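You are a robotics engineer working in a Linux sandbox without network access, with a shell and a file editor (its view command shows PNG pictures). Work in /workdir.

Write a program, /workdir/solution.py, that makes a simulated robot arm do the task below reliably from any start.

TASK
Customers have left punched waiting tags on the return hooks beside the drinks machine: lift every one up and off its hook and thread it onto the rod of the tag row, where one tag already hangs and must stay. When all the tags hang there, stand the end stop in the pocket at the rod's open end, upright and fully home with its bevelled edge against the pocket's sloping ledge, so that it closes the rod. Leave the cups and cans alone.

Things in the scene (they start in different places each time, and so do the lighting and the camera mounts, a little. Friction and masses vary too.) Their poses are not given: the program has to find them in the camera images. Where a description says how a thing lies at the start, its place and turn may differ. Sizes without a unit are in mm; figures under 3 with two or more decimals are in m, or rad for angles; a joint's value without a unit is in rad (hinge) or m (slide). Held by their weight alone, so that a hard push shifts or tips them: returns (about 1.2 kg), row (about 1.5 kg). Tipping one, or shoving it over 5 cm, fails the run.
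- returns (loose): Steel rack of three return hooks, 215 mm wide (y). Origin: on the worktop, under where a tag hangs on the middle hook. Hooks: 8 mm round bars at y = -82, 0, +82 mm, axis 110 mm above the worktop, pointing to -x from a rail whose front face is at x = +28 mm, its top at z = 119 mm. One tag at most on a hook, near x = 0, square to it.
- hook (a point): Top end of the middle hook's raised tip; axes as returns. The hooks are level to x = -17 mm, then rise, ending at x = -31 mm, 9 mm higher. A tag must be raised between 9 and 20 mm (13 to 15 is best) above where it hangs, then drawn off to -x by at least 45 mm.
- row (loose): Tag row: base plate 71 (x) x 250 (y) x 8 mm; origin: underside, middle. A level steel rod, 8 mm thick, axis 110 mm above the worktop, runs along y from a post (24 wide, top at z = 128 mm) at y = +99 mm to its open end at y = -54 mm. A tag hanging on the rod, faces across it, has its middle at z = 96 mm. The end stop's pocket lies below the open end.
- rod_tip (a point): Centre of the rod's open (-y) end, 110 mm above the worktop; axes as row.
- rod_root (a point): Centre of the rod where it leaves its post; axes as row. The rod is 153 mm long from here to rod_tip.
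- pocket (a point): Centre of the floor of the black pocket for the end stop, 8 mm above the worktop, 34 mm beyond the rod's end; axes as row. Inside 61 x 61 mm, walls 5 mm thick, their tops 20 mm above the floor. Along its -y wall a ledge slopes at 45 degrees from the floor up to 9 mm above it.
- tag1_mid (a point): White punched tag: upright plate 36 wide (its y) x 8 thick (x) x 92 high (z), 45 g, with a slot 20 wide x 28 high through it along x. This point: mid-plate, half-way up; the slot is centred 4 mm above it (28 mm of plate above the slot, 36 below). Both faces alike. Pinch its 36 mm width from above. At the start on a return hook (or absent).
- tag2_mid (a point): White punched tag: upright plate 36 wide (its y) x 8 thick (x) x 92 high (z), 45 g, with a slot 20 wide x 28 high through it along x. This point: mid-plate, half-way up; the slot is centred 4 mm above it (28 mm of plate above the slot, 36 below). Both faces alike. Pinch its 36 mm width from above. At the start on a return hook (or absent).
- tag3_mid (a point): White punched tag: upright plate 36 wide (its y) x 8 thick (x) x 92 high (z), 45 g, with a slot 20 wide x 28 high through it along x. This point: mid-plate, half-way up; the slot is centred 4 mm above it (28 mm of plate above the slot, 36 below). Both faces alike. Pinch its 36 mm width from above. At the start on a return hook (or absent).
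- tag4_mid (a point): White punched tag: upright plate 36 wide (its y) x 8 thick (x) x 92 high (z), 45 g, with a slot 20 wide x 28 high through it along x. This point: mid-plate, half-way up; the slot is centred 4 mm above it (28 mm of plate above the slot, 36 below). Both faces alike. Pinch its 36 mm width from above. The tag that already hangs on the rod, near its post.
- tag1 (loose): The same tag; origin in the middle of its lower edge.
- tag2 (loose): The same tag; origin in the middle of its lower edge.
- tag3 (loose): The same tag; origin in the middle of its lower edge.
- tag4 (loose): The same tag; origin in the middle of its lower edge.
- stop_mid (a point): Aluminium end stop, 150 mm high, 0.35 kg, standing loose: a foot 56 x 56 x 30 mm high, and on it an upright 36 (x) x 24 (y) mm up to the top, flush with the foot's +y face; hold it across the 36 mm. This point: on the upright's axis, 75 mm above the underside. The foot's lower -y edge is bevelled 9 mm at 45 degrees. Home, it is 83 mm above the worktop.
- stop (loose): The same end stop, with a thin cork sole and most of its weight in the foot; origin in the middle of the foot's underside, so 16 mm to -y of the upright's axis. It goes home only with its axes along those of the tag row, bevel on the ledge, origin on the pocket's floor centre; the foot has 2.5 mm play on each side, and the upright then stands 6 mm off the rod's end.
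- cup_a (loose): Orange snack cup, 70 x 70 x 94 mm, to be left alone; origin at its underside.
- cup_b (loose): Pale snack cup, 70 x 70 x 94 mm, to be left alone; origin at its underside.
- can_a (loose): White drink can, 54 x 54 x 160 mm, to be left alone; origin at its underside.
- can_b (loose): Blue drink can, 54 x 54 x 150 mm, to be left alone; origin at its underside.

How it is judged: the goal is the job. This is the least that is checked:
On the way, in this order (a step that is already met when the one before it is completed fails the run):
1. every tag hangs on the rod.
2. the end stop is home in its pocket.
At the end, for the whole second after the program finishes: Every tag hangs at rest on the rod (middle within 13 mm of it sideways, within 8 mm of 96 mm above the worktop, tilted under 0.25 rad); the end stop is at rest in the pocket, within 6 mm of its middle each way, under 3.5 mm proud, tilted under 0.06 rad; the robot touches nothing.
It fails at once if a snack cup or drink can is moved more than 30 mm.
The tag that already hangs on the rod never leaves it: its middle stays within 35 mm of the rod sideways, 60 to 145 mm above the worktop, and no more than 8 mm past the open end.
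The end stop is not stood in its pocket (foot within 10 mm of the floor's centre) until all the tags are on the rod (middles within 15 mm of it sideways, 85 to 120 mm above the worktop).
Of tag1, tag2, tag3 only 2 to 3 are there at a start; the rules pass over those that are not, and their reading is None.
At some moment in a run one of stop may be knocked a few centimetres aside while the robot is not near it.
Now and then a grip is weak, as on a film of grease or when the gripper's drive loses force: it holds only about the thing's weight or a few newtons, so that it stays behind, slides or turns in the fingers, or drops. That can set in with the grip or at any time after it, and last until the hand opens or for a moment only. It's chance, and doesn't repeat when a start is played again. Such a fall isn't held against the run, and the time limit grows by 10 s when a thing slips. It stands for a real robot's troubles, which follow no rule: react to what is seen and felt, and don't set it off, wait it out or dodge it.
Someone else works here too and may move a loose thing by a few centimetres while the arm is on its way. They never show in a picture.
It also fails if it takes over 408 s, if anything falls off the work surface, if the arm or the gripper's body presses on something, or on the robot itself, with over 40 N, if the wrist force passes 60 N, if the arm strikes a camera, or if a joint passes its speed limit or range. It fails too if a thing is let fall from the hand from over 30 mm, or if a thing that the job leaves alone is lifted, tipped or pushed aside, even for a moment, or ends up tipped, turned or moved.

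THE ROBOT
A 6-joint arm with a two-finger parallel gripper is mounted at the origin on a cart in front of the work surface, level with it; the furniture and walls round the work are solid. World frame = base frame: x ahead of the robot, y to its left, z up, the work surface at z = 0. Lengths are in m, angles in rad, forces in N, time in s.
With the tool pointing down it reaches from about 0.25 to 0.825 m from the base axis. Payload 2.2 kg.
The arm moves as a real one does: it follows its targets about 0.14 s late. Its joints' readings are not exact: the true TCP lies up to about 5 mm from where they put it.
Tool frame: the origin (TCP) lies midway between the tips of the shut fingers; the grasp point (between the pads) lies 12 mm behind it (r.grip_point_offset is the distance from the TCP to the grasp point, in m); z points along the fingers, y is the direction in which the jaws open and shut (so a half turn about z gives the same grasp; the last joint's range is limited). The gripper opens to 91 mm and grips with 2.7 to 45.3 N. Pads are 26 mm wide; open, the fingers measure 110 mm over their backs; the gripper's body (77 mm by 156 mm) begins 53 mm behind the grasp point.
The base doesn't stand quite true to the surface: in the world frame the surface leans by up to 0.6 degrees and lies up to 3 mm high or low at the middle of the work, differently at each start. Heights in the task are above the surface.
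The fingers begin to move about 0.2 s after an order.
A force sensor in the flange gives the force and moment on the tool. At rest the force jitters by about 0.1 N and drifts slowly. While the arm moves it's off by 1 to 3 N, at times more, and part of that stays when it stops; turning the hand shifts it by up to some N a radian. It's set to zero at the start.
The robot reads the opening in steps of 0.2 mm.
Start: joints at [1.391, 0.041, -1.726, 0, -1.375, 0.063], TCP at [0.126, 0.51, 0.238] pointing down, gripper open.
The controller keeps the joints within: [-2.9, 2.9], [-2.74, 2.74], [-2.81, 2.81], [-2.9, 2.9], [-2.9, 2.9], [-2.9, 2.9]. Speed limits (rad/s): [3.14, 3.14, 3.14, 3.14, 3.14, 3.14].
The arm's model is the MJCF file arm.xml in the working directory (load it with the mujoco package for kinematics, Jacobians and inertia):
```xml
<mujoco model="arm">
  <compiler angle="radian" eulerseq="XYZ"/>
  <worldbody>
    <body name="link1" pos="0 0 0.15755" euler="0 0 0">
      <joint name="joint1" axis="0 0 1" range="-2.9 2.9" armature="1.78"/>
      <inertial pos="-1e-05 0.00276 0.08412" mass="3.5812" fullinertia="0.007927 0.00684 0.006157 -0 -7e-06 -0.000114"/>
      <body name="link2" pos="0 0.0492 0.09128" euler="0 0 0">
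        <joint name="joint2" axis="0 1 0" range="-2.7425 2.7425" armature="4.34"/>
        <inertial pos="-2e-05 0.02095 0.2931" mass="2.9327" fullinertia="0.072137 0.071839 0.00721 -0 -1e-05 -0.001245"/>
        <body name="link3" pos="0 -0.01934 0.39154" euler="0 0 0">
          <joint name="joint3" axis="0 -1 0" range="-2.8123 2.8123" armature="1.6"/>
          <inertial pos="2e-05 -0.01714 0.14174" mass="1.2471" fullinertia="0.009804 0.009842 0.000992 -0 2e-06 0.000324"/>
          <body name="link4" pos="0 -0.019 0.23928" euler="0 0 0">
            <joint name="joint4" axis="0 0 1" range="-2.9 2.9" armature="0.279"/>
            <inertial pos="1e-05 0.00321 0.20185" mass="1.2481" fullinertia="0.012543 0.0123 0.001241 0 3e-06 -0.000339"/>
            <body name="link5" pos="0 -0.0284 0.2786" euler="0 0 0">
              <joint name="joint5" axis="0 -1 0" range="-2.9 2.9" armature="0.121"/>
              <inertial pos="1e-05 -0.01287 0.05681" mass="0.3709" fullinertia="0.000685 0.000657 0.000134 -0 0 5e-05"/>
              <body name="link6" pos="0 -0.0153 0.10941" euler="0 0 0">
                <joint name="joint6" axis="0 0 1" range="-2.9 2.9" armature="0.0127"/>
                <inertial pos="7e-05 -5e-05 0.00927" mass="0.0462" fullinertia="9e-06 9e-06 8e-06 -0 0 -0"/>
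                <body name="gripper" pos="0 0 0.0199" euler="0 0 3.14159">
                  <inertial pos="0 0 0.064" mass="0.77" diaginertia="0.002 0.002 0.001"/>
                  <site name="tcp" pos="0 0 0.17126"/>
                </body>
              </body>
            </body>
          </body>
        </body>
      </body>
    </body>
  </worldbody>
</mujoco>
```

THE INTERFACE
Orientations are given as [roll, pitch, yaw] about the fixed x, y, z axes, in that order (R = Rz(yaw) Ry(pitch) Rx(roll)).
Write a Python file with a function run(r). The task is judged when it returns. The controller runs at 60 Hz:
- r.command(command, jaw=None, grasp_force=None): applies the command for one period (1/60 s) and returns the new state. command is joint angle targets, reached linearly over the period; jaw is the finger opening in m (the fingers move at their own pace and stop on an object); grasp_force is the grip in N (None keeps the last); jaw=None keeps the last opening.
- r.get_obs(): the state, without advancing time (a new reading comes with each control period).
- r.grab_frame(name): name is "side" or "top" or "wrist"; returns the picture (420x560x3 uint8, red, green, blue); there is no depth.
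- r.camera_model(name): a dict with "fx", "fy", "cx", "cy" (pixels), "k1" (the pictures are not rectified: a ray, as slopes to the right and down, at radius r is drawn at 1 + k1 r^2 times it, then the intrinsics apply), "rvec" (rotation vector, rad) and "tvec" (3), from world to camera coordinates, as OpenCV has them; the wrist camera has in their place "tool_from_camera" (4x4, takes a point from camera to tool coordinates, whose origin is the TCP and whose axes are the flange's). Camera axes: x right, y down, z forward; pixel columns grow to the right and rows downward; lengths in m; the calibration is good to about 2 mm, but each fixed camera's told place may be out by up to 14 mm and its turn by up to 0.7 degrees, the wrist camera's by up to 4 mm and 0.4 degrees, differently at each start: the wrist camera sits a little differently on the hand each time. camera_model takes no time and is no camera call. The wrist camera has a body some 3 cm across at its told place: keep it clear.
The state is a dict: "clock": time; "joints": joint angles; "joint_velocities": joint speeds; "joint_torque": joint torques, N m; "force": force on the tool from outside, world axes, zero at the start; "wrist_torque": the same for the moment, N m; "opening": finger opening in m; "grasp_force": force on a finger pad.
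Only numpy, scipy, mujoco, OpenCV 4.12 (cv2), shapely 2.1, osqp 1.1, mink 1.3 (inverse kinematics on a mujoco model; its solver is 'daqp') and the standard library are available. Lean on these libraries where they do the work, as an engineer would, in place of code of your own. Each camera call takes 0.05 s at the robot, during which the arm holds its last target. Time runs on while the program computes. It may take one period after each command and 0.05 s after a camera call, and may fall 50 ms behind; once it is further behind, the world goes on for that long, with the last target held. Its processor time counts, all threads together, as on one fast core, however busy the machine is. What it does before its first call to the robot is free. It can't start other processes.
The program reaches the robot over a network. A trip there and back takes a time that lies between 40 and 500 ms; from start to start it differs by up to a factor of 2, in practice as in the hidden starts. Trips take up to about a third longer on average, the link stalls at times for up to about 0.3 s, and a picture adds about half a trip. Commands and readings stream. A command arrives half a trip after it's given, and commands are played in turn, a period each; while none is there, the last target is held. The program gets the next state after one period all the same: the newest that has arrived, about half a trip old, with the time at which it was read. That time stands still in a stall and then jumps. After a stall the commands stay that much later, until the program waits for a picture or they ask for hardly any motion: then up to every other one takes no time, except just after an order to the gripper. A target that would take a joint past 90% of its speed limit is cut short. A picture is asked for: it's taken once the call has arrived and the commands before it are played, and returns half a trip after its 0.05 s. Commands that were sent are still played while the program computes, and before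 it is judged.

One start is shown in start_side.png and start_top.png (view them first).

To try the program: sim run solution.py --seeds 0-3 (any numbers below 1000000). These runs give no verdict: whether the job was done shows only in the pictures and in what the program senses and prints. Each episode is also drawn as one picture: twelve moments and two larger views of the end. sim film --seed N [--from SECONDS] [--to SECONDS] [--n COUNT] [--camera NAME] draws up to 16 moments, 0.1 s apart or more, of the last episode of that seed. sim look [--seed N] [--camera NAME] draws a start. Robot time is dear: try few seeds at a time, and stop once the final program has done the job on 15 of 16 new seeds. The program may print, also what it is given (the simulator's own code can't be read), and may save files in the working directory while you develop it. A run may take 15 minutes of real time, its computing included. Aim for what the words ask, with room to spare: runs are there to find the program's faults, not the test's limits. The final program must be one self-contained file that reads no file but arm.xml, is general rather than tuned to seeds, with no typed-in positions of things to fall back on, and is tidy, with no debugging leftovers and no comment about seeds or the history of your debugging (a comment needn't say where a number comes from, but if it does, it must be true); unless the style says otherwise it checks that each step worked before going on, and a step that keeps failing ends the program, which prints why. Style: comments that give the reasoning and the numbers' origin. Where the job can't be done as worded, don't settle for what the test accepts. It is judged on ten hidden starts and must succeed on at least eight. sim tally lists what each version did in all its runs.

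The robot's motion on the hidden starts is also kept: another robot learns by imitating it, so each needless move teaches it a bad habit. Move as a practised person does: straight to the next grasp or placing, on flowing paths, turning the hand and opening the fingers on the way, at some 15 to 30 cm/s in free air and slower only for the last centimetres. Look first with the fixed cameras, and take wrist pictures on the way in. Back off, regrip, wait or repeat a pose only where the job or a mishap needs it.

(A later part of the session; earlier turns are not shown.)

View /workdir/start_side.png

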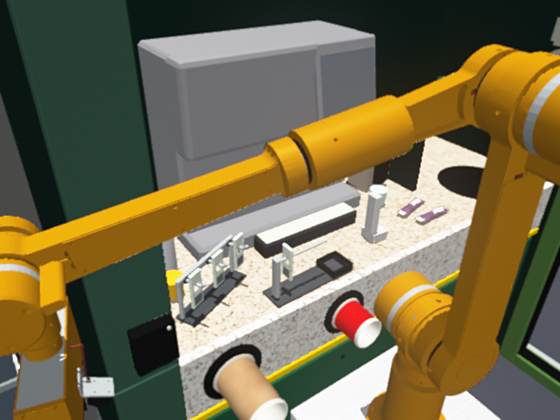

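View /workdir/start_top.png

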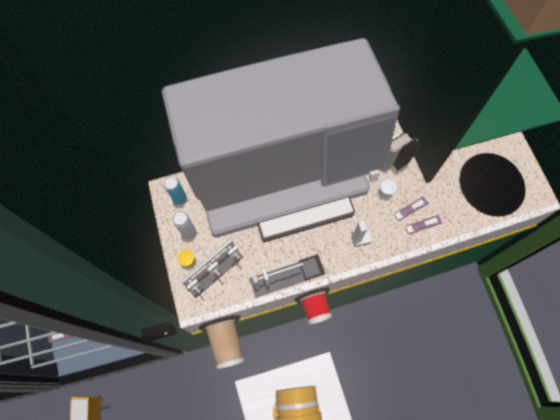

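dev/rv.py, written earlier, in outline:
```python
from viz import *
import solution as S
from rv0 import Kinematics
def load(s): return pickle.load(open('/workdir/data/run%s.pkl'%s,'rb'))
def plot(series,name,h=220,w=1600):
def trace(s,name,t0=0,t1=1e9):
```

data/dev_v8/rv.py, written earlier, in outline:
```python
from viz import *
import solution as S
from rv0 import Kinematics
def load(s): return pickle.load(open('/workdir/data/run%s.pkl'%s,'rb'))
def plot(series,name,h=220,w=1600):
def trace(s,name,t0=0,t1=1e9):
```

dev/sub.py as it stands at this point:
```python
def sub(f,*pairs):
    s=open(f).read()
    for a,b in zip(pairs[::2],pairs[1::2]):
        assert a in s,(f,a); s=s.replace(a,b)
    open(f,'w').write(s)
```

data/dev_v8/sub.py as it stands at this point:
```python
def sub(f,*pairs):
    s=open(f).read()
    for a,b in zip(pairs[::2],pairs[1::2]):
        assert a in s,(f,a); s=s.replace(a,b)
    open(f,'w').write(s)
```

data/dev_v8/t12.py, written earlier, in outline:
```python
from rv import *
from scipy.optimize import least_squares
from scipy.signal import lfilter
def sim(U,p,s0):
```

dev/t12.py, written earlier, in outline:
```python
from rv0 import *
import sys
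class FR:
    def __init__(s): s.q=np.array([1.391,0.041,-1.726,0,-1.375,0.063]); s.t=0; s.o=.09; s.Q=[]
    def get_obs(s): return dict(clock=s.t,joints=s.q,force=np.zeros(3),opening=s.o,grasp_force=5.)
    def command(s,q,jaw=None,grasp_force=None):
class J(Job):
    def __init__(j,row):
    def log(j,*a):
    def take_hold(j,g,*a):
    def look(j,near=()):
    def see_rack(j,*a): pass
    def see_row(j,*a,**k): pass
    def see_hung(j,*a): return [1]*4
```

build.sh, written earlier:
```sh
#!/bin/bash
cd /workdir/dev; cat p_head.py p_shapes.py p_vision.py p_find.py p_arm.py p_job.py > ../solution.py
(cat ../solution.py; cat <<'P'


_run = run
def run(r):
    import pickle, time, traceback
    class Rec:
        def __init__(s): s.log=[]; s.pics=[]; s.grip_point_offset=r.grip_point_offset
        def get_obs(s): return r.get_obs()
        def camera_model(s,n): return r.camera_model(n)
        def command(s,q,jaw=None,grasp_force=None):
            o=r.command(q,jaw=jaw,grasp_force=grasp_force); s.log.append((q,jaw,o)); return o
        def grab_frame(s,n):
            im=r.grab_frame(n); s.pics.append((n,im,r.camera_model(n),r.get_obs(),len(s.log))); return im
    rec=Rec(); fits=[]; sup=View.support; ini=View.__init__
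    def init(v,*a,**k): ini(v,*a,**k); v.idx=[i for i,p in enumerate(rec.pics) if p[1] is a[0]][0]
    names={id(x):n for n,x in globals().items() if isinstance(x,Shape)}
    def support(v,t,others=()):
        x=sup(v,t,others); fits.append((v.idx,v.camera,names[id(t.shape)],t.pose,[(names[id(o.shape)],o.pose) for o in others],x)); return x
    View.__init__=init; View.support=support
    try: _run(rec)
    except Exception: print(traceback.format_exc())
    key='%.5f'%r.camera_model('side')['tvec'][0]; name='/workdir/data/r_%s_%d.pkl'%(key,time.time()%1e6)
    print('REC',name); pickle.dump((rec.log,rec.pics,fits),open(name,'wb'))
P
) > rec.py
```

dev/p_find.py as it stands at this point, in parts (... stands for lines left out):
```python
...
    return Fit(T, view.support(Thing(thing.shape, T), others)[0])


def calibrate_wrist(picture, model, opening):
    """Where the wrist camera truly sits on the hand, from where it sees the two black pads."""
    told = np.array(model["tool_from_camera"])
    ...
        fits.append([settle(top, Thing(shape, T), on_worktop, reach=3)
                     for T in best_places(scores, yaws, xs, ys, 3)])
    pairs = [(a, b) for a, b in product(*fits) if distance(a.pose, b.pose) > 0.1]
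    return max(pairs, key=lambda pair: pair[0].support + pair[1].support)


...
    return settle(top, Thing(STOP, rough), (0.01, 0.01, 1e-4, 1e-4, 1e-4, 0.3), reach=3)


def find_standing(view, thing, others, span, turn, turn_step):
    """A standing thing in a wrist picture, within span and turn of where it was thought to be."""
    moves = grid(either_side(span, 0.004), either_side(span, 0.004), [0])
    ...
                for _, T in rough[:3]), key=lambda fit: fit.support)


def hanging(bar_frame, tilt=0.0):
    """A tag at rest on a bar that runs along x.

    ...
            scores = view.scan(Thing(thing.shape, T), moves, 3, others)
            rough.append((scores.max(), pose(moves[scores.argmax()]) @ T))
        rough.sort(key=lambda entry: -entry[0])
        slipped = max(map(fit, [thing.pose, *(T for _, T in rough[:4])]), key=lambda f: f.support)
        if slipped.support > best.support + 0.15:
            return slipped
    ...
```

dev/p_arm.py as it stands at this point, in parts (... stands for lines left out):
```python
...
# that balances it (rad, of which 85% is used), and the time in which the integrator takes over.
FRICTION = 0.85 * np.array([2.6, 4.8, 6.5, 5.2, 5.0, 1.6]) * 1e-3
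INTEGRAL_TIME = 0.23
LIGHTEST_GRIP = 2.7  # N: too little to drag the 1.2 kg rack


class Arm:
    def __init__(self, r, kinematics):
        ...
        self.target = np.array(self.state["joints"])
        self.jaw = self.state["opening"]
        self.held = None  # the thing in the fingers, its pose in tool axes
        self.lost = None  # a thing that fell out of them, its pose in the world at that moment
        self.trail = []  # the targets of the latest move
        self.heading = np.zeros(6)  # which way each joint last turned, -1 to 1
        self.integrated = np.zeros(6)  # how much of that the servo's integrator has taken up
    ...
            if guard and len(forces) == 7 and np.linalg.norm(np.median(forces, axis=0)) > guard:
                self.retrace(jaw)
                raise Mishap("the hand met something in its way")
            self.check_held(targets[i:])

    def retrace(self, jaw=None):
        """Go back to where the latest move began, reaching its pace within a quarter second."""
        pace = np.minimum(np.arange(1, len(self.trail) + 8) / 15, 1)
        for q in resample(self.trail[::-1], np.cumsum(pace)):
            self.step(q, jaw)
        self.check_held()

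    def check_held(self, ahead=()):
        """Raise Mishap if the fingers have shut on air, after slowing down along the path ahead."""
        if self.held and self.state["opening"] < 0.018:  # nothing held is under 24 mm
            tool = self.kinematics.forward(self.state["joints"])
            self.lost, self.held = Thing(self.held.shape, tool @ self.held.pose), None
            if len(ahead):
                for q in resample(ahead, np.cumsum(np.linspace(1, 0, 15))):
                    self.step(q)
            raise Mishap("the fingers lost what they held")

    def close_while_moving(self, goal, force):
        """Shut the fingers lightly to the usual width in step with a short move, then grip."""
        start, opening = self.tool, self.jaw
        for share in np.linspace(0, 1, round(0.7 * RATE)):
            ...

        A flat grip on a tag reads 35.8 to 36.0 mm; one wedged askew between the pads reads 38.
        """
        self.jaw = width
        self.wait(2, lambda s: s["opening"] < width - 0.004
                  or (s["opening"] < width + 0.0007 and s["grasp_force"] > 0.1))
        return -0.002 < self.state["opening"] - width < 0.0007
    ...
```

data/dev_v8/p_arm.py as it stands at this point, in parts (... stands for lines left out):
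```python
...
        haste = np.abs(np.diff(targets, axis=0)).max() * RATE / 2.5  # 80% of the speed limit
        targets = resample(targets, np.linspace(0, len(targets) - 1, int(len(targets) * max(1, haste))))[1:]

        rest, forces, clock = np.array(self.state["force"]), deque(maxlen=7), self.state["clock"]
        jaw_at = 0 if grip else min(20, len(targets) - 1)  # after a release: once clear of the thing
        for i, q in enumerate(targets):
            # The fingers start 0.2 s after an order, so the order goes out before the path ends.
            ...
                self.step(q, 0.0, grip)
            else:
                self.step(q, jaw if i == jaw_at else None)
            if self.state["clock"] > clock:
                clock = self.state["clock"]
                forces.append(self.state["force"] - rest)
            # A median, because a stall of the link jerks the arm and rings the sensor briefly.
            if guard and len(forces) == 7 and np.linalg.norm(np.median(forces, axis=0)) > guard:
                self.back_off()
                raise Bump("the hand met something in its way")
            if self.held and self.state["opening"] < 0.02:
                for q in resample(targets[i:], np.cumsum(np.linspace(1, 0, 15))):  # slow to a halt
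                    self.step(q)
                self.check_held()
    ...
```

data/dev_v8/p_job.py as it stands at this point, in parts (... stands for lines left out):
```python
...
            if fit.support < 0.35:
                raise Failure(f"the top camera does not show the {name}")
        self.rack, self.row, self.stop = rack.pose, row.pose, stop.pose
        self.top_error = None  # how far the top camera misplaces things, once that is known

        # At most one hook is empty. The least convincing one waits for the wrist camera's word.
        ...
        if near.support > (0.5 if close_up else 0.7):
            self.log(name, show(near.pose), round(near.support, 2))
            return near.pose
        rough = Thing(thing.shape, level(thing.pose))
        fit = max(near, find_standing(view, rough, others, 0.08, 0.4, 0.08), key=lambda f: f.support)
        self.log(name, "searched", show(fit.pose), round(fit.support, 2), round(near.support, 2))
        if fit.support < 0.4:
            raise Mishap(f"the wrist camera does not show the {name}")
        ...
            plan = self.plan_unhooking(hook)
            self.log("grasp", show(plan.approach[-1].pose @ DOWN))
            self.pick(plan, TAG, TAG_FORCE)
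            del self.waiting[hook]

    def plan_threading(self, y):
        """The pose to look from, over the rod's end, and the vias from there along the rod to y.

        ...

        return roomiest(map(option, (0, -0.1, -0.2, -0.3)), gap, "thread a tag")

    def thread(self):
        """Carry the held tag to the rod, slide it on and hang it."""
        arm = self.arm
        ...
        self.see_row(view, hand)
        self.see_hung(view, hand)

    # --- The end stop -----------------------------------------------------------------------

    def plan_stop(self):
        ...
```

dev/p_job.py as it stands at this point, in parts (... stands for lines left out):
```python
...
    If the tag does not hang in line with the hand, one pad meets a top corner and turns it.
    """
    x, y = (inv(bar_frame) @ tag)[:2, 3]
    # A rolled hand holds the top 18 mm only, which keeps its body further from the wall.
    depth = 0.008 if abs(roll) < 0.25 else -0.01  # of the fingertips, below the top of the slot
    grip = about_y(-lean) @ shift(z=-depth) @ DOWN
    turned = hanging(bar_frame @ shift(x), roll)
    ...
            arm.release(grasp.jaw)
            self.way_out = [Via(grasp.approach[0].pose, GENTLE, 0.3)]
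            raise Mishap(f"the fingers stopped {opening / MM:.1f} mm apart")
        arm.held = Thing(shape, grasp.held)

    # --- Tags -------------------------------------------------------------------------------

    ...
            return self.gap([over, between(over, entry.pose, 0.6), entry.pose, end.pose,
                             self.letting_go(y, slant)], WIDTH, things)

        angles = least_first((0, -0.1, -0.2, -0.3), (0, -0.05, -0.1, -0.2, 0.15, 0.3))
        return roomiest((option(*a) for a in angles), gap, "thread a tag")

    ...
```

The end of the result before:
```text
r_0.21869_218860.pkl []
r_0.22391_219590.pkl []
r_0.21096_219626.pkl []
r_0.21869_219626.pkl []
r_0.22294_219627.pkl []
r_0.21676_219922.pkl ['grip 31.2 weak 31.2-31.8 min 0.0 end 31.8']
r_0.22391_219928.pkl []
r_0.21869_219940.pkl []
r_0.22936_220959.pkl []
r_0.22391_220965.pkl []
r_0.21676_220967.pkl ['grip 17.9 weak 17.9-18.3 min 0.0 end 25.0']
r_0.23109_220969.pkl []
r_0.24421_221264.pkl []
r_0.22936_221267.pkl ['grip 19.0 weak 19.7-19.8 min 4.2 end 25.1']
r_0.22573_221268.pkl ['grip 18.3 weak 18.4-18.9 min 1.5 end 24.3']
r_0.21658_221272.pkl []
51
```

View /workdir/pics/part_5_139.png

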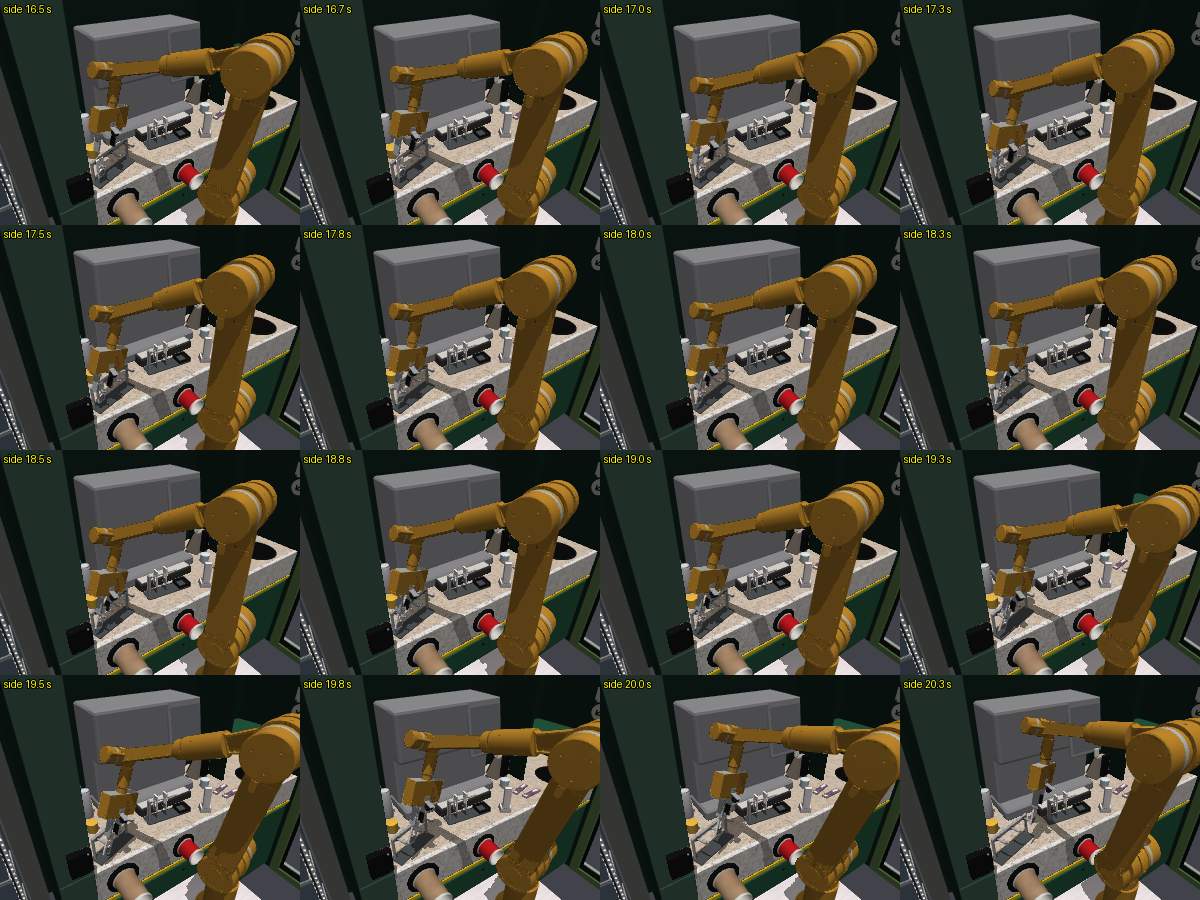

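```bash
cd /workdir/dev; cat > t22.py <<'E'
from rv import *
for f,t0,t1 in (('r_0.22573_221268',17.7,19.1),('r_0.22936_221267',18.6,20.1),('r_0.21676_220967',17.5,18.8)):
    log=pickle.load(open('../data/%s.pkl'%f,'rb'))[0]; print(f); last=0
    for k,(q,j,o) in enumerate(log):
        if t0<o['clock']<t1 and (k%3==0 or j==0): print('%.2f'%o['clock'],None if j is None else round(j,4),'%.4f %.1f'%(o['opening'],o['grasp_force']),np.round(o['force'],1).tolist(),np.round(A.forward(o['joints'])[:3,3]*1000,1).tolist())
E
python3 t22.py
```

```text
r_0.22573_221268
17.73 None 0.0562 0.0 [2.2, -1.2, -0.4] [420.8, 220.3, 123.6]
17.81 None 0.0509 0.0 [1.6, -1.9, -0.6] [421.1, 219.4, 125.1]
17.86 None 0.0478 0.0 [2.2, -1.5, -0.5] [421.3, 219.0, 126.0]
17.91 None 0.0444 0.0 [1.9, -1.6, -0.2] [421.5, 218.6, 126.7]
17.96 None 0.0413 0.0 [2.0, -1.9, 0.4] [421.6, 218.4, 127.0]
18.01 None 0.0382 0.0 [2.3, -1.4, -0.3] [421.7, 218.3, 127.2]
18.06 None 0.0367 0.0 [2.3, -1.6, -0.4] [421.6, 218.2, 127.2]
18.11 None 0.0362 1.2 [2.2, -1.3, -0.1] [421.6, 218.2, 127.2]
18.16 None 0.0360 8.8 [2.2, -0.9, 0.1] [421.5, 218.2, 127.2]
18.19 None 0.0360 15.0 [2.2, -1.1, 0.3] [421.5, 218.2, 127.2]
18.21 None 0.0360 15.0 [2.4, -1.1, -0.1] [421.6, 218.2, 127.2]
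18.26 None 0.0360 15.0 [2.2, -1.1, 0.1] [421.6, 218.2, 127.2]
18.36 None 0.0358 15.1 [1.1, 2.2, 1.2] [421.5, 218.3, 127.3]
18.38 None 0.0360 6.3 [1.1, 1.5, 0.9] [421.5, 218.3, 127.3]
18.43 None 0.0362 1.8 [1.8, -0.2, 0.3] [421.5, 218.2, 127.2]
18.49 None 0.0362 1.5 [1.8, -0.2, -0.0] [421.5, 218.2, 127.2]
18.54 None 0.0362 1.5 [1.9, -0.4, 0.1] [421.5, 218.2, 127.2]
18.61 None 0.0362 1.5 [2.1, -0.6, 0.1] [421.3, 218.2, 127.3]
18.65 None 0.0360 1.5 [1.5, -0.6, -0.5] [421.0, 218.2, 127.7]
18.68 None 0.0360 1.5 [1.7, -0.8, -0.7] [420.9, 218.2, 128.4]
18.73 None 0.0360 1.5 [1.8, -1.1, -0.9] [421.2, 218.0, 130.1]
18.78 None 0.0360 1.5 [2.5, -1.2, -0.6] [421.4, 218.0, 132.8]
18.83 None 0.0360 1.5 [2.2, -1.0, -1.3] [421.6, 218.1, 135.4]
18.88 None 0.0360 1.5 [1.7, -0.7, -1.3] [420.8, 218.2, 137.3]
18.94 None 0.0355 15.1 [1.6, -2.2, -1.3] [420.1, 218.3, 140.3]
18.99 None 0.0355 15.0 [2.5, -1.3, -0.2] [418.8, 218.2, 142.8]
19.06 None 0.0355 15.0 [2.4, -0.8, -0.7] [413.8, 216.7, 144.1]
r_0.22936_221267
18.65 None 0.0386 0.0 [-0.6, -1.0, 0.0] [416.5, 218.9, 124.3]
18.69 None 0.0372 0.0 [-0.4, -1.1, 0.0] [416.5, 218.9, 124.3]
18.74 None 0.0365 0.2 [-0.4, -1.2, 0.1] [416.4, 218.8, 124.3]
18.79 None 0.0362 3.6 [-0.8, -1.2, 0.1] [416.4, 218.8, 124.3]
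18.84 None 0.0360 15.0 [-0.5, -1.1, 0.0] [416.4, 218.8, 124.3]
18.90 None 0.0360 14.9 [-0.5, -0.9, 0.1] [416.4, 218.8, 124.3]
18.95 None 0.0360 14.9 [-0.4, -1.1, 0.2] [416.4, 218.8, 124.3]
19.00 None 0.0360 14.9 [-0.5, -1.2, 0.2] [416.4, 218.8, 124.3]
19.05 None 0.0360 14.9 [-0.5, -1.1, 0.0] [416.4, 218.8, 124.3]
19.09 None 0.0360 14.9 [-0.3, -1.1, 0.1] [416.4, 218.8, 124.3]
19.14 None 0.0360 14.9 [-0.3, -1.1, 0.2] [416.4, 218.8, 124.3]
19.19 None 0.0360 14.9 [-0.5, -1.2, 0.1] [416.4, 218.8, 124.3]
19.24 None 0.0360 14.9 [-0.3, -1.5, -0.4] [416.1, 218.7, 124.4]
19.29 None 0.0360 14.9 [-0.7, -1.3, -1.1] [415.6, 218.7, 125.0]
19.32 None 0.0360 14.9 [-0.0, -1.0, -0.7] [415.7, 218.8, 126.1]
19.38 None 0.0360 14.9 [-0.3, -1.3, -0.5] [415.8, 219.1, 128.3]
19.38 None 0.0360 14.9 [-0.4, -1.3, -0.5] [415.9, 219.2, 128.7]
19.38 None 0.0360 14.9 [-0.4, -1.3, -0.5] [415.9, 219.2, 128.7]
19.53 None 0.0360 14.9 [-1.4, -1.2, -0.9] [414.7, 219.9, 135.5]
19.58 None 0.0360 14.9 [0.5, -0.5, -0.1] [414.0, 220.2, 138.3]
19.63 None 0.0360 14.9 [-0.4, -0.5, -0.0] [412.0, 219.9, 140.3]
19.68 None 0.0358 15.4 [-1.9, 0.1, -0.7] [408.7, 219.1, 141.0]
19.72 None 0.0360 5.3 [-1.1, -0.9, -0.2] [406.7, 218.5, 140.9]
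19.77 None 0.0360 3.6 [0.2, -1.2, -0.8] [403.0, 217.3, 140.4]
19.84 None 0.0358 15.0 [-0.6, -1.2, -0.7] [395.6, 214.9, 139.7]
19.89 None 0.0358 15.0 [-1.3, -1.5, -0.2] [390.1, 213.1, 139.4]
19.95 None 0.0358 15.0 [0.4, -1.3, -0.8] [383.6, 210.7, 139.6]
20.00 None 0.0358 15.0 [0.1, -1.3, -1.5] [378.5, 208.7, 140.7]
20.05 None 0.0358 15.0 [-0.3, -1.7, -2.2] [374.4, 207.1, 143.9]
r_0.21676_220967
17.55 0.0408 0.0802 0.0 [-0.0, 2.0, 0.7] [471.0, 232.5, 111.2]
17.61 0.0372 0.0763 0.0 [-0.1, 2.3, 0.5] [470.6, 232.0, 112.4]
17.66 None 0.0727 0.3 [-0.5, 2.9, 1.3] [470.5, 231.5, 113.5]
17.69 None 0.0703 0.2 [-0.3, 3.0, 1.0] [470.4, 231.2, 114.2]
17.74 None 0.0667 0.2 [-0.1, 2.4, 1.2] [470.3, 230.6, 115.2]
17.78 0.0 0.0636 0.3 [-0.4, 2.8, 1.7] [470.3, 230.1, 115.9]
17.80 None 0.0624 0.3 [-0.2, 3.3, 1.3] [470.3, 229.9, 116.2]
17.85 None 0.0588 0.8 [-0.5, 3.3, 3.5] [470.2, 229.4, 117.2]
17.87 None 0.0578 0.9 [-0.2, 3.4, 3.9] [470.2, 229.2, 117.6]
17.88 None 0.0569 1.0 [-0.7, 3.5, 3.5] [470.2, 229.1, 117.9]
17.93 None 0.0538 0.2 [-0.5, 3.2, 1.3] [470.0, 228.5, 118.8]
18.01 None 0.0485 0.0 [-0.3, 2.0, 0.6] [469.6, 227.3, 119.8]
18.06 None 0.0449 0.0 [-0.3, 2.1, 0.3] [469.5, 226.9, 120.3]
18.16 None 0.0382 0.0 [-0.3, 2.4, 0.4] [469.5, 226.7, 120.8]
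18.19 None 0.0370 0.1 [-0.3, 2.3, 1.0] [469.5, 226.7, 120.8]
18.24 None 0.0365 2.7 [0.1, 2.4, 0.6] [469.4, 226.7, 120.8]
18.28 None 0.0362 6.1 [-0.2, 2.3, 0.8] [469.4, 226.7, 120.8]
18.33 None 0.0360 14.9 [-0.0, 2.3, 1.0] [469.4, 226.7, 120.8]
18.39 None 0.0360 14.9 [-0.1, 2.5, 0.7] [469.4, 226.7, 120.8]
18.44 None 0.0360 14.9 [0.1, 2.4, 0.7] [469.4, 226.7, 120.8]
18.51 None 0.0360 14.9 [0.1, 2.6, 0.9] [469.4, 226.7, 120.8]
18.56 None 0.0360 14.9 [-0.1, 2.3, 0.8] [469.4, 226.7, 120.8]
18.58 None 0.0360 14.9 [0.0, 2.5, 0.9] [469.4, 226.7, 120.9]
18.61 None 0.0360 14.9 [0.1, 2.4, 0.9] [469.4, 226.7, 120.8]
18.66 None 0.0360 14.9 [-0.1, 2.4, 0.8] [469.4, 226.7, 120.8]
18.73 None 0.0360 14.9 [0.3, 3.0, -0.1] [469.2, 226.7, 120.9]
```

```bash
cd /workdir/dev; python3 - <<'E'
from sub import sub
s=open('p_find.py').read()
a=s.index('def find_standing'); b=s.index('def hanging(')
s=s[:a]+'''def search(view, shape, guesses, span, sigma, others):
    """The best fit of a shape in a wrist picture, each guessed pose tried within span sideways."""
    moves = grid(either_side(span, 0.004), either_side(span, 0.004), [0])
    rough = []
    for T in guesses:
        scores = view.scan(Thing(shape, T), moves, 3, others)
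        rough.append((scores.max(), pose(moves[scores.argmax()]) @ T))
    rough.sort(key=lambda entry: -entry[0])
    return best_of(settle(view, Thing(shape, T), sigma, others, reach=9) for _, T in rough[:3])


def find_standing(view, thing, others, span, turn, turn_step):
    """A standing thing, within span and turn of where it was thought to be."""
    guesses = [level(thing.pose) @ about_z(angle) for angle in either_side(turn, turn_step)]
    return search(view, thing.shape, guesses, span, STANDING, others)


def find_lying(view, place, others):
    """A tag lying near a place on the worktop, perhaps with one end on a base plate.

    Both faces are alike, so its x axis is taken to point down.
    """
    guesses = [place @ about_z(angle) @ shift(z=0.004) @ about_y(np.pi / 2)
               for angle in np.arange(30) * np.pi / 15]
    flat = search(view, TAG, guesses, 0.16, (0.0005, 0.01, 0.01, 0.15, 0.002, 0.002), others)
    propped = settle(view, Thing(TAG, flat.pose), (0.006, 0.004, 0.004, 0.03, 0.1, 0.1), others)
    return propped if propped.support > flat.support + 0.08 else flat


'''+s[b:]
s=s.replace('''def calibrate_wrist(''','''def best_of(fits):
    return max(fits, key=lambda fit: fit.support)


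def calibrate_wrist(''')
s=s.replace("slipped = max(map(fit, [thing.pose, *(T for _, T in rough[:4])]), key=lambda f: f.support)","slipped = best_of(map(fit, [thing.pose, *(T for _, T in rough[:4])]))")
s=s.replace('''    return max(pairs, key=lambda pair: pair[0].support + pair[1].support)''','''    if not pairs:
        raise Failure("the top camera does not show both the rack and the row")
    return max(pairs, key=lambda pair: pair[0].support + pair[1].support)''')
open('p_find.py','w').write(s)

sub('p_arm.py','''        self.trail = []  # the targets''','''        self.gripped_at = None  # the tool's pose when the fingers last took hold
        self.trail = []  # the targets''',
'''        rest, forces, clock = np.array(self.state["force"]), deque(maxlen=7), self.state["clock"]
''','''        rest, readings = np.array(self.state["force"]), deque([self.state], maxlen=7)
''','''            if self.state["clock"] > clock:
                clock = self.state["clock"]
                forces.append(self.state["force"] - rest)
            # A median, because a stall of the link jerks the arm and rings the sensor briefly.
            if guard and len(forces) == 7 and np.linalg.norm(np.median(forces, axis=0)) > guard:
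                self.retrace(jaw)
                raise Mishap("the hand met something in its way")
            self.check_held(targets[i:])
''','''            self.check_held(targets[i:])
            if self.state["clock"] > readings[-1]["clock"]:
                readings.append(self.state)
            if len(readings) < readings.maxlen:
                continue
            # Medians, because a stall of the link jerks the arm and rings the sensors briefly.
            if guard and np.linalg.norm(np.median([s["force"] for s in readings], axis=0) - rest) > guard:
                self.retrace(jaw)
                raise Mishap("the hand met something in its way")
            # Within 18 mm of where it was taken, a tag is still over the level part of its hook.
            if (self.held and np.median([s["grasp_force"] for s in readings]) < WEAK_GRIP
                    and distance(self.tool, self.gripped_at) < 0.018):
                self.put_back()

    def put_back(self):
        """Set down a thing that has only just been taken up, because the grip has gone weak."""
        self.retrace()
        self.lost = Thing(self.held.shape, self.tool @ self.held.pose)
        self.release(self.jaw + 0.02)
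        raise Mishap("the grip was weak")
''','''        self.jaw = width
''','''        self.jaw, self.gripped_at = width, self.tool
''','''rack

''' if 0 else '''LIGHTEST_GRIP = 2.7  # N: too little to drag the 1.2 kg rack
''','''LIGHTEST_GRIP = 2.7  # N: too little to drag the 1.2 kg rack
WEAK_GRIP = 7  # N: under half of the least that is ordered for carrying
''','# a thing that fell out of them, its pose in the world at that moment','# a thing that left them before its time, and its pose in the world then')

s=open('p_job.py').read()
a=s.index('    def thread(self):'); b=s.index('    # --- The end stop')
s=s[:a]+'''    def next_y(self):
        return np.clip(min(T[1, 3] for T in self.hung) - PITCH_Y, LAST_Y, FIRST_Y)

    def thread(self):
        """Carry the held tag to the rod, slide it on and hang it."""
        y = self.next_y()
        self.travel(self.plan_threading(y)[0])
        view, hand = self.look()
        self.see_row(view, hand)
        self.see_hung(view, hand)
        over, vias, slant = self.plan_threading(y)
        if angle_between(over, self.arm.tool) > 0.2:  # it has turned in the fingers: right it up here
            vias = [Via(over, BRISK, 0.4), *vias]
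        self.hang(vias, y, slant)

    def hang(self, vias, y, slant=0.0):
        """Bring the held tag to y on the rod, check that the rod is through it, and let it go."""
        arm = self.arm
        arm.move(*vias, Via(self.letting_go(y, slant), SLOW), guard=GUARD)
        view, hand = self.look(self.row_things())
        self.see_row(view, hand, close_up=True)
        rod = inv(hand[-1].pose) @ self.rod_frame(y)
        self.log("  rod in tag", show(rod), "slant", slant)
        aside, down = (rod[:3, 3] - rod[:3, 0] * rod[0, 3] / rod[0, 0])[1:]
        if not (abs(aside) < 0.009 and -0.027 < down < 0.002):  # the slot is 20 x 28 mm
            arm.retrace()
            raise Mishap("the rod is not through the tag's slot")
        # A tag let go 2 mm off centre can swing, slide into a corner of its slot and stay askew.
        aside, high = (inv(self.rod_frame(y)) @ arm.tool @ arm.held.pose)[1:3, 3] - (0, BAR_RADIUS)
        self.log("  error", aside * 1000, high * 1000)
        if abs(aside) > 0.001 or high > 0.004:
            arm.move(Via(self.letting_go(y, slant), SLOW))
            arm.wait(0.15)
        self.let_hang(y)

    def let_hang(self, y):
        self.hung.append(hanging(inv(self.row) @ self.rod_frame(y)))
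        self.arm.release(WIDTH + 0.01)  # a narrow gap, so that the fingers check any swing
        self.rise(0.045)

    def rehang(self, tag, y):
        """Pinch a tag that is on the rod but not in self.hung upright, and slide it to y."""
        arm, frame = self.arm, self.rod_frame((inv(self.row) @ tag)[1, 3])
        grasp = roomiest((pinch(frame, tag, 0, lean) for lean in (0, 0.1, 0.2, 0.3)),
                         lambda grasp: self.grasp_gap(grasp, self.row_things()), "reach a tag on the rod")
        self.travel(grasp.hover, grasp.jaw)
        self.take_hold(grasp, TAG, TAG_FORCE)
        if distance(frame, self.rod_frame(y)) > 0.005:
            arm.move(*(Via(T @ shift(z=0.008) @ inv(grasp.held), SLOW, 0.2) for T in (frame, self.rod_frame(y))),
                     Via(self.letting_go(y, 0), SLOW), guard=GUARD)
            arm.wait(0.2)
        self.let_hang(y)

    def check_row(self):
        """Look at the tags on the way up from the last one, and straighten any that is askew."""
        if self.arm.lost:
            self.move_tag()
        self.travel(self.way_out.pop().pose if self.way_out else self.arm.tool)
        view, hand = self.look()
        self.see_row(view, hand)
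        if min(support for T, support in zip(self.hung, self.see_hung(view, hand)) if T[1, 3] < 0.04) < 0.35:
            raise Mishap("a tag does not show on the rod")
        askew = np.argmin([T[2, 2] for T in self.hung])
        if self.hung[askew][2, 2] < np.cos(ASKEW):
            T = self.hung.pop(askew)
            self.arm.lost = Thing(TAG, self.row @ T)  # until it hangs again
            self.rehang(self.row @ T, T[1, 3])
            raise Mishap("a tag hung askew and was straightened")

    def look_down_on(self, T):
        """Look at a place with the hand upright and high, for a view some 0.5 m across."""
        if not self.way_out:
            self.rise(0.045)
        yaw = to_coordinates(self.arm.tool)[3]
        self.travel(self.with_room(to_pose((*T[:2, 3], 0.23, yaw, 0, 0))), TAG_JAW)
        return self.look()

    def recover_tag(self):
        """Find a tag that has slipped from the fingers: on its hook, on the rod or lying."""
        T = self.arm.lost.pose
        if distance(T, self.hook_frame(self.last_hook)) < 0.1:
            if not self.way_out:
                self.rise(0.045)
            self.waiting[self.last_hook] = hanging(inv(self.rack) @ self.hook_frame(self.last_hook))
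            self.unhook(self.last_hook)
            if self.arm.held:
                return

        view, hand = self.look_down_on(T)
        x, y, z = (inv(self.row) @ T)[:3, 3]
        if np.hypot(x, z - BAR_Z) < 0.03 and ENTRY_Y < y < 0.1:
            self.see_row(view, hand)
            fit = find_hanging(view, self.rod_frame(y), hand + self.row_things(), 0.04)
            y = (inv(self.row) @ fit.pose)[1, 3]
            self.log("on rod?", show(inv(self.rod_frame(0)) @ fit.pose), fit.support)
            if fit.support > 0.5 and min(abs(T[1, 3] - y) for T in self.hung) > 0.006:
                return self.rehang(fit.pose, max(y, self.next_y()))

        things = [*self.rack_things(), *self.row_things(), Thing(STOP, self.stop)]
        fit = find_lying(view, self.on_worktop(T), hand + things)
        self.log("lying?", show(fit.pose), fit.support)
        if fit.support < 0.5:
            # The next look is from over the middle of the free worktop, and further along it.
            x, y = FRONT_X + 0.1, T[1, 3] + np.copysign(0.1, self.row[1, 3] - self.rack[1, 3])
            self.arm.lost = Thing(TAG, shift(x, min(y, WALL_Y - 0.1)))
            raise Mishap("the dropped tag is not in sight")
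        self.arm.lost = Thing(TAG, fit.pose)
        self.travel(self.plan_lying(fit.pose, things).hover)
        view, hand = self.look()
        fit = find_lying(view, self.on_worktop(fit.pose), hand + things)
        self.log("lying", show(fit.pose), fit.support)
        if fit.support < 0.5:
            raise Mishap("the dropped tag is not in sight")
        grasp = self.plan_lying(fit.pose, things)
        self.log("grasp", show(grasp.approach[-1].pose @ DOWN))
        self.take_hold(grasp, TAG, TAG_FORCE)
        self.way_out = [Via(grasp.approach[0].pose, GENTLE, 0.4),
                        Via(at_height(grasp.approach[0].pose, TRAVEL_Z + 0.04), BRISK)]

    def on_worktop(self, T):
        """The place on the worktop under a pose, at the height of the nearer of rack and row."""
        nearer = min((self.rack, self.row), key=lambda fixture: distance(fixture, T))
        return shift(*T[:2, 3], nearer[2, 3])

    def plan_lying(self, tag, things):
        """A grasp of a lying tag by its top end.

        The hand leans towards that end as far as it can: the rest of the quarter turn that brings
        the tag upright is how far it must lean over the rod's open end afterwards.
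        """
        def option(lean):
            # The fingers' lower corners, 13 mm off the tool's axis, stop 1.5 mm over the worktop.
            grip = shift(0.0025, 0, 0.018) @ about_y(lean - np.pi / 2) @ about_z(np.pi) @ DOWN @ shift(x=0.013)
            tool = tag @ grip
            return Grasp(shift(z=0.1) @ tool, [Via(shift(z=0.025) @ tool, BRISK, 0.3), Via(tool, SLOW)],
                         WIDTH + 0.014, inv(grip), WIDTH)

        return roomiest(map(option, (0.75, 0.6, 0.45, 0.3, 0.15)),
                        lambda grasp: self.grasp_gap(grasp, things), "pick up the dropped tag")

    def move_tag(self):
        if self.arm.lost:
            self.recover_tag()
        elif not self.arm.held and self.waiting:
            self.unhook(min(self.waiting))  # right to left: a rolled hand needs its right side free
        if self.arm.held:
            self.thread()

'''+s[b:]
open('p_job.py','w').write(s)
sub('p_job.py','''        arm.held = Thing(shape, grasp.held)
''','''        arm.held, arm.lost = Thing(shape, grasp.held), None
''','''            del self.waiting[hook]
            self.way_out = away
''','''            del self.waiting[hook]
            self.way_out, self.last_hook = away, hook
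''','''        self.top_error = None ''','''        self.last_hook = 0  # where the latest tag came from
        self.top_error = None ''','''        rough = Thing(thing.shape, level(thing.pose))
        fit = max(near, find_standing(view, rough, others, 0.08, 0.4, 0.08), key=lambda f: f.support)
''','''        fit = best_of([near, find_standing(view, thing, others, 0.08, 0.4, 0.08)])
''','(0, -0.05, -0.1, -0.2, 0.15, 0.3))','(0, -0.05, -0.1, -0.2, 0.15, 0.3, 0.45))',
'''the top 18 mm only''','''the top 23 mm only''','else -0.01  #','else -0.005  #')
E
./build.sh; cat > t23.py <<'E'
from t12 import *
S.find_standing=lambda v,t,*a,**k:Fit(t.pose,1); S.settle=lambda v,t,*a,**k:Fit(t.pose,1); S.print=lambda *a:None
rng=np.random.default_rng(1); from collections import Counter; C=Counter(); Y={}
for row in R:
  for k in range(8):
    j=J(row); j.last_hook=0; del j.waiting[-82]; u=rng.uniform(); p=u*(j.rack@shift(-.05))[:3,3]+(1-u)*(j.row@shift(y=-.08))[:3,3]; p[:2]+=rng.normal(0,.03,2); a=rng.uniform(-np.pi,np.pi)
    tag=pose(p)@about_z(a)@shift(z=.004)@about_y(np.pi/2)@shift(z=.018); P=apply(tag,grid([0],[-.018,.018],[-.064,-.018,.028]))
    if not(.39<p[0] and P[:,0].max()<.56): continue
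    if min(np.max(np.abs(apply(inv(T),P))[:,:2]-h,1).min() for T,h in ((j.row,(.036,.125)),(j.rack@shift(x=.022),(.03,.108))))<0: continue
    C['n']+=1; j.r.q=j.arm.target=K.inverse(pose((p[0],min(p[1],.15),.25))@DOWN); j.way_out=[]; j.arm.lost=Thing(TAG,pose((p[0],p[1],.22)))
    S.find_lying=lambda *a:Fit(tag,1)
    try: j.move_tag(); j.check_row(); r='ok'
    except Failure as e: r=str(e)
    C[r]+=1; Y.setdefault(int(round(a/np.pi*4))%8,Counter())[r]+=1
print(C)
for k in sorted(Y): print(k*45,Y[k])
E
python3 t23.py; python3 t12.py | grep -E "FAIL|gap [^8]|tag lean 0.[4-9]"
```

```text
100 cpu 0.1 t 12 gap 8 FAIL could not move a tag to the rod in 4 tries
101 cpu 0.1 t 12 gap 8 FAIL could not move a tag to the rod in 4 tries
102 cpu 0.1 t 11 gap 8 FAIL could not move a tag to the rod in 4 tries
103 cpu 0.1 t 11 gap 8 FAIL could not move a tag to the rod in 4 tries
104 cpu 0.1 t 11 gap 8 FAIL could not move a tag to the rod in 4 tries
105 cpu 0.1 t 11 gap 8 FAIL could not move a tag to the rod in 4 tries
106 cpu 0.1 t 12 gap 8 FAIL could not move a tag to the rod in 4 tries
107 cpu 0.1 t 11 gap 8 FAIL could not move a tag to the rod in 4 tries
108 cpu 0.1 t 11 gap 8 FAIL could not move a tag to the rod in 4 tries
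109 cpu 0.1 t 12 gap 8 FAIL could not move a tag to the rod in 4 tries
110 cpu 0.1 t 12 gap 8 FAIL could not move a tag to the rod in 4 tries
111 cpu 0.1 t 11 gap 8 FAIL could not move a tag to the rod in 4 tries
112 cpu 0.1 t 11 gap 8 FAIL could not move a tag to the rod in 4 tries
113 cpu 0.1 t 12 gap 8 FAIL could not move a tag to the rod in 4 tries
114 cpu 0.1 t 12 gap 8 FAIL could not move a tag to the rod in 4 tries
115 cpu 0.1 t 11 gap 8 FAIL could not move a tag to the rod in 4 tries
116 cpu 0.1 t 11 gap 8 FAIL could not move a tag to the rod in 4 tries
117 cpu 0.1 t 11 gap 8 FAIL could not move a tag to the rod in 4 tries
118 cpu 0.1 t 12 gap 8 FAIL could not move a tag to the rod in 4 tries
119 cpu 0.1 t 11 gap 8 FAIL could not move a tag to the rod in 4 tries
120 cpu 0.1 t 11 gap 8 FAIL could not move a tag to the rod in 4 tries
121 cpu 0.1 t 11 gap 8 FAIL could not move a tag to the rod in 4 tries
122 cpu 0.1 t 11 gap 8 FAIL could not move a tag to the rod in 4 tries
123 cpu 0.1 t 12 gap 8 FAIL could not move a tag to the rod in 4 tries
124 cpu 0.1 t 12 gap 8 FAIL could not move a tag to the rod in 4 tries
125 cpu 0.1 t 11 gap 8 FAIL could not move a tag to the rod in 4 tries
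126 cpu 0.1 t 12 gap 8 FAIL could not move a tag to the rod in 4 tries
127 cpu 0.1 t 11 gap 8 FAIL could not move a tag to the rod in 4 tries
128 cpu 0.1 t 12 gap 8 FAIL could not move a tag to the rod in 4 tries
129 cpu 0.1 t 11 gap 8 FAIL could not move a tag to the rod in 4 tries
130 cpu 0.1 t 12 gap 8 FAIL could not move a tag to the rod in 4 tries
131 cpu 0.1 t 11 gap 8 FAIL could not move a tag to the rod in 4 tries
132 cpu 0.1 t 11 gap 8 FAIL could not move a tag to the rod in 4 tries
133 cpu 0.1 t 11 gap 8 FAIL could not move a tag to the rod in 4 tries
134 cpu 0.1 t 12 gap 8 FAIL could not move a tag to the rod in 4 tries
135 cpu 0.1 t 11 gap 8 FAIL could not move a tag to the rod in 4 tries
136 cpu 0.1 t 11 gap 8 FAIL could not move a tag to the rod in 4 tries
137 cpu 0.1 t 11 gap 8 FAIL could not move a tag to the rod in 4 tries
138 cpu 0.1 t 11 gap 8 FAIL could not move a tag to the rod in 4 tries
139 cpu 0.1 t 11 gap 8 FAIL could not move a tag to the rod in 4 tries
140 cpu 0.1 t 11 gap 8 tag lean 0.15 | tag lean 0.15 | tag lean 0.15 | tag lean 0.15 | FAIL could not move a tag to the rod in 4 tries
141 cpu 0.1 t 12 gap 8 FAIL could not move a tag to the rod in 4 tries
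142 cpu 0.1 t 12 gap 8 FAIL could not move a tag to the rod in 4 tries
143 cpu 0.1 t 11 gap 8 FAIL could not move a tag to the rod in 4 tries
144 cpu 0.1 t 12 gap 8 FAIL could not move a tag to the rod in 4 tries
145 cpu 0.1 t 11 gap 8 FAIL could not move a tag to the rod in 4 tries
146 cpu 0.1 t 11 gap 8 FAIL could not move a tag to the rod in 4 tries
147 cpu 0.1 t 12 gap 8 FAIL could not move a tag to the rod in 4 tries
Traceback (most recent call last):
  File "/workdir/dev/t23.py", line 12, in <module>
    try: j.move_tag(); j.check_row(); r='ok'
         ~~~~~~~~~~^^
  File "/workdir/solution.py", line 1360, in move_tag
    self.thread()
    ~~~~~~~~~~~^^
  File "/workdir/solution.py", line 1220, in thread
    self.travel(self.plan_threading(y)[0])
    ~~~~~~~~~~~^^^^^^^^^^^^^^^^^^^^^^^^^^^
  File "/workdir/solution.py", line 1124, in travel
    arm.move(*vias, jaw=jaw)
    ~~~~~~~~^^^^^^^^^^^^^^^^
  File "/workdir/solution.py", line 828, in move
    self.put_back()
    ~~~~~~~~~~~~~^^
  File "/workdir/solution.py", line 835, in put_back
    raise Mishap("the grip was weak")
solution.Mishap: the grip was weak
```

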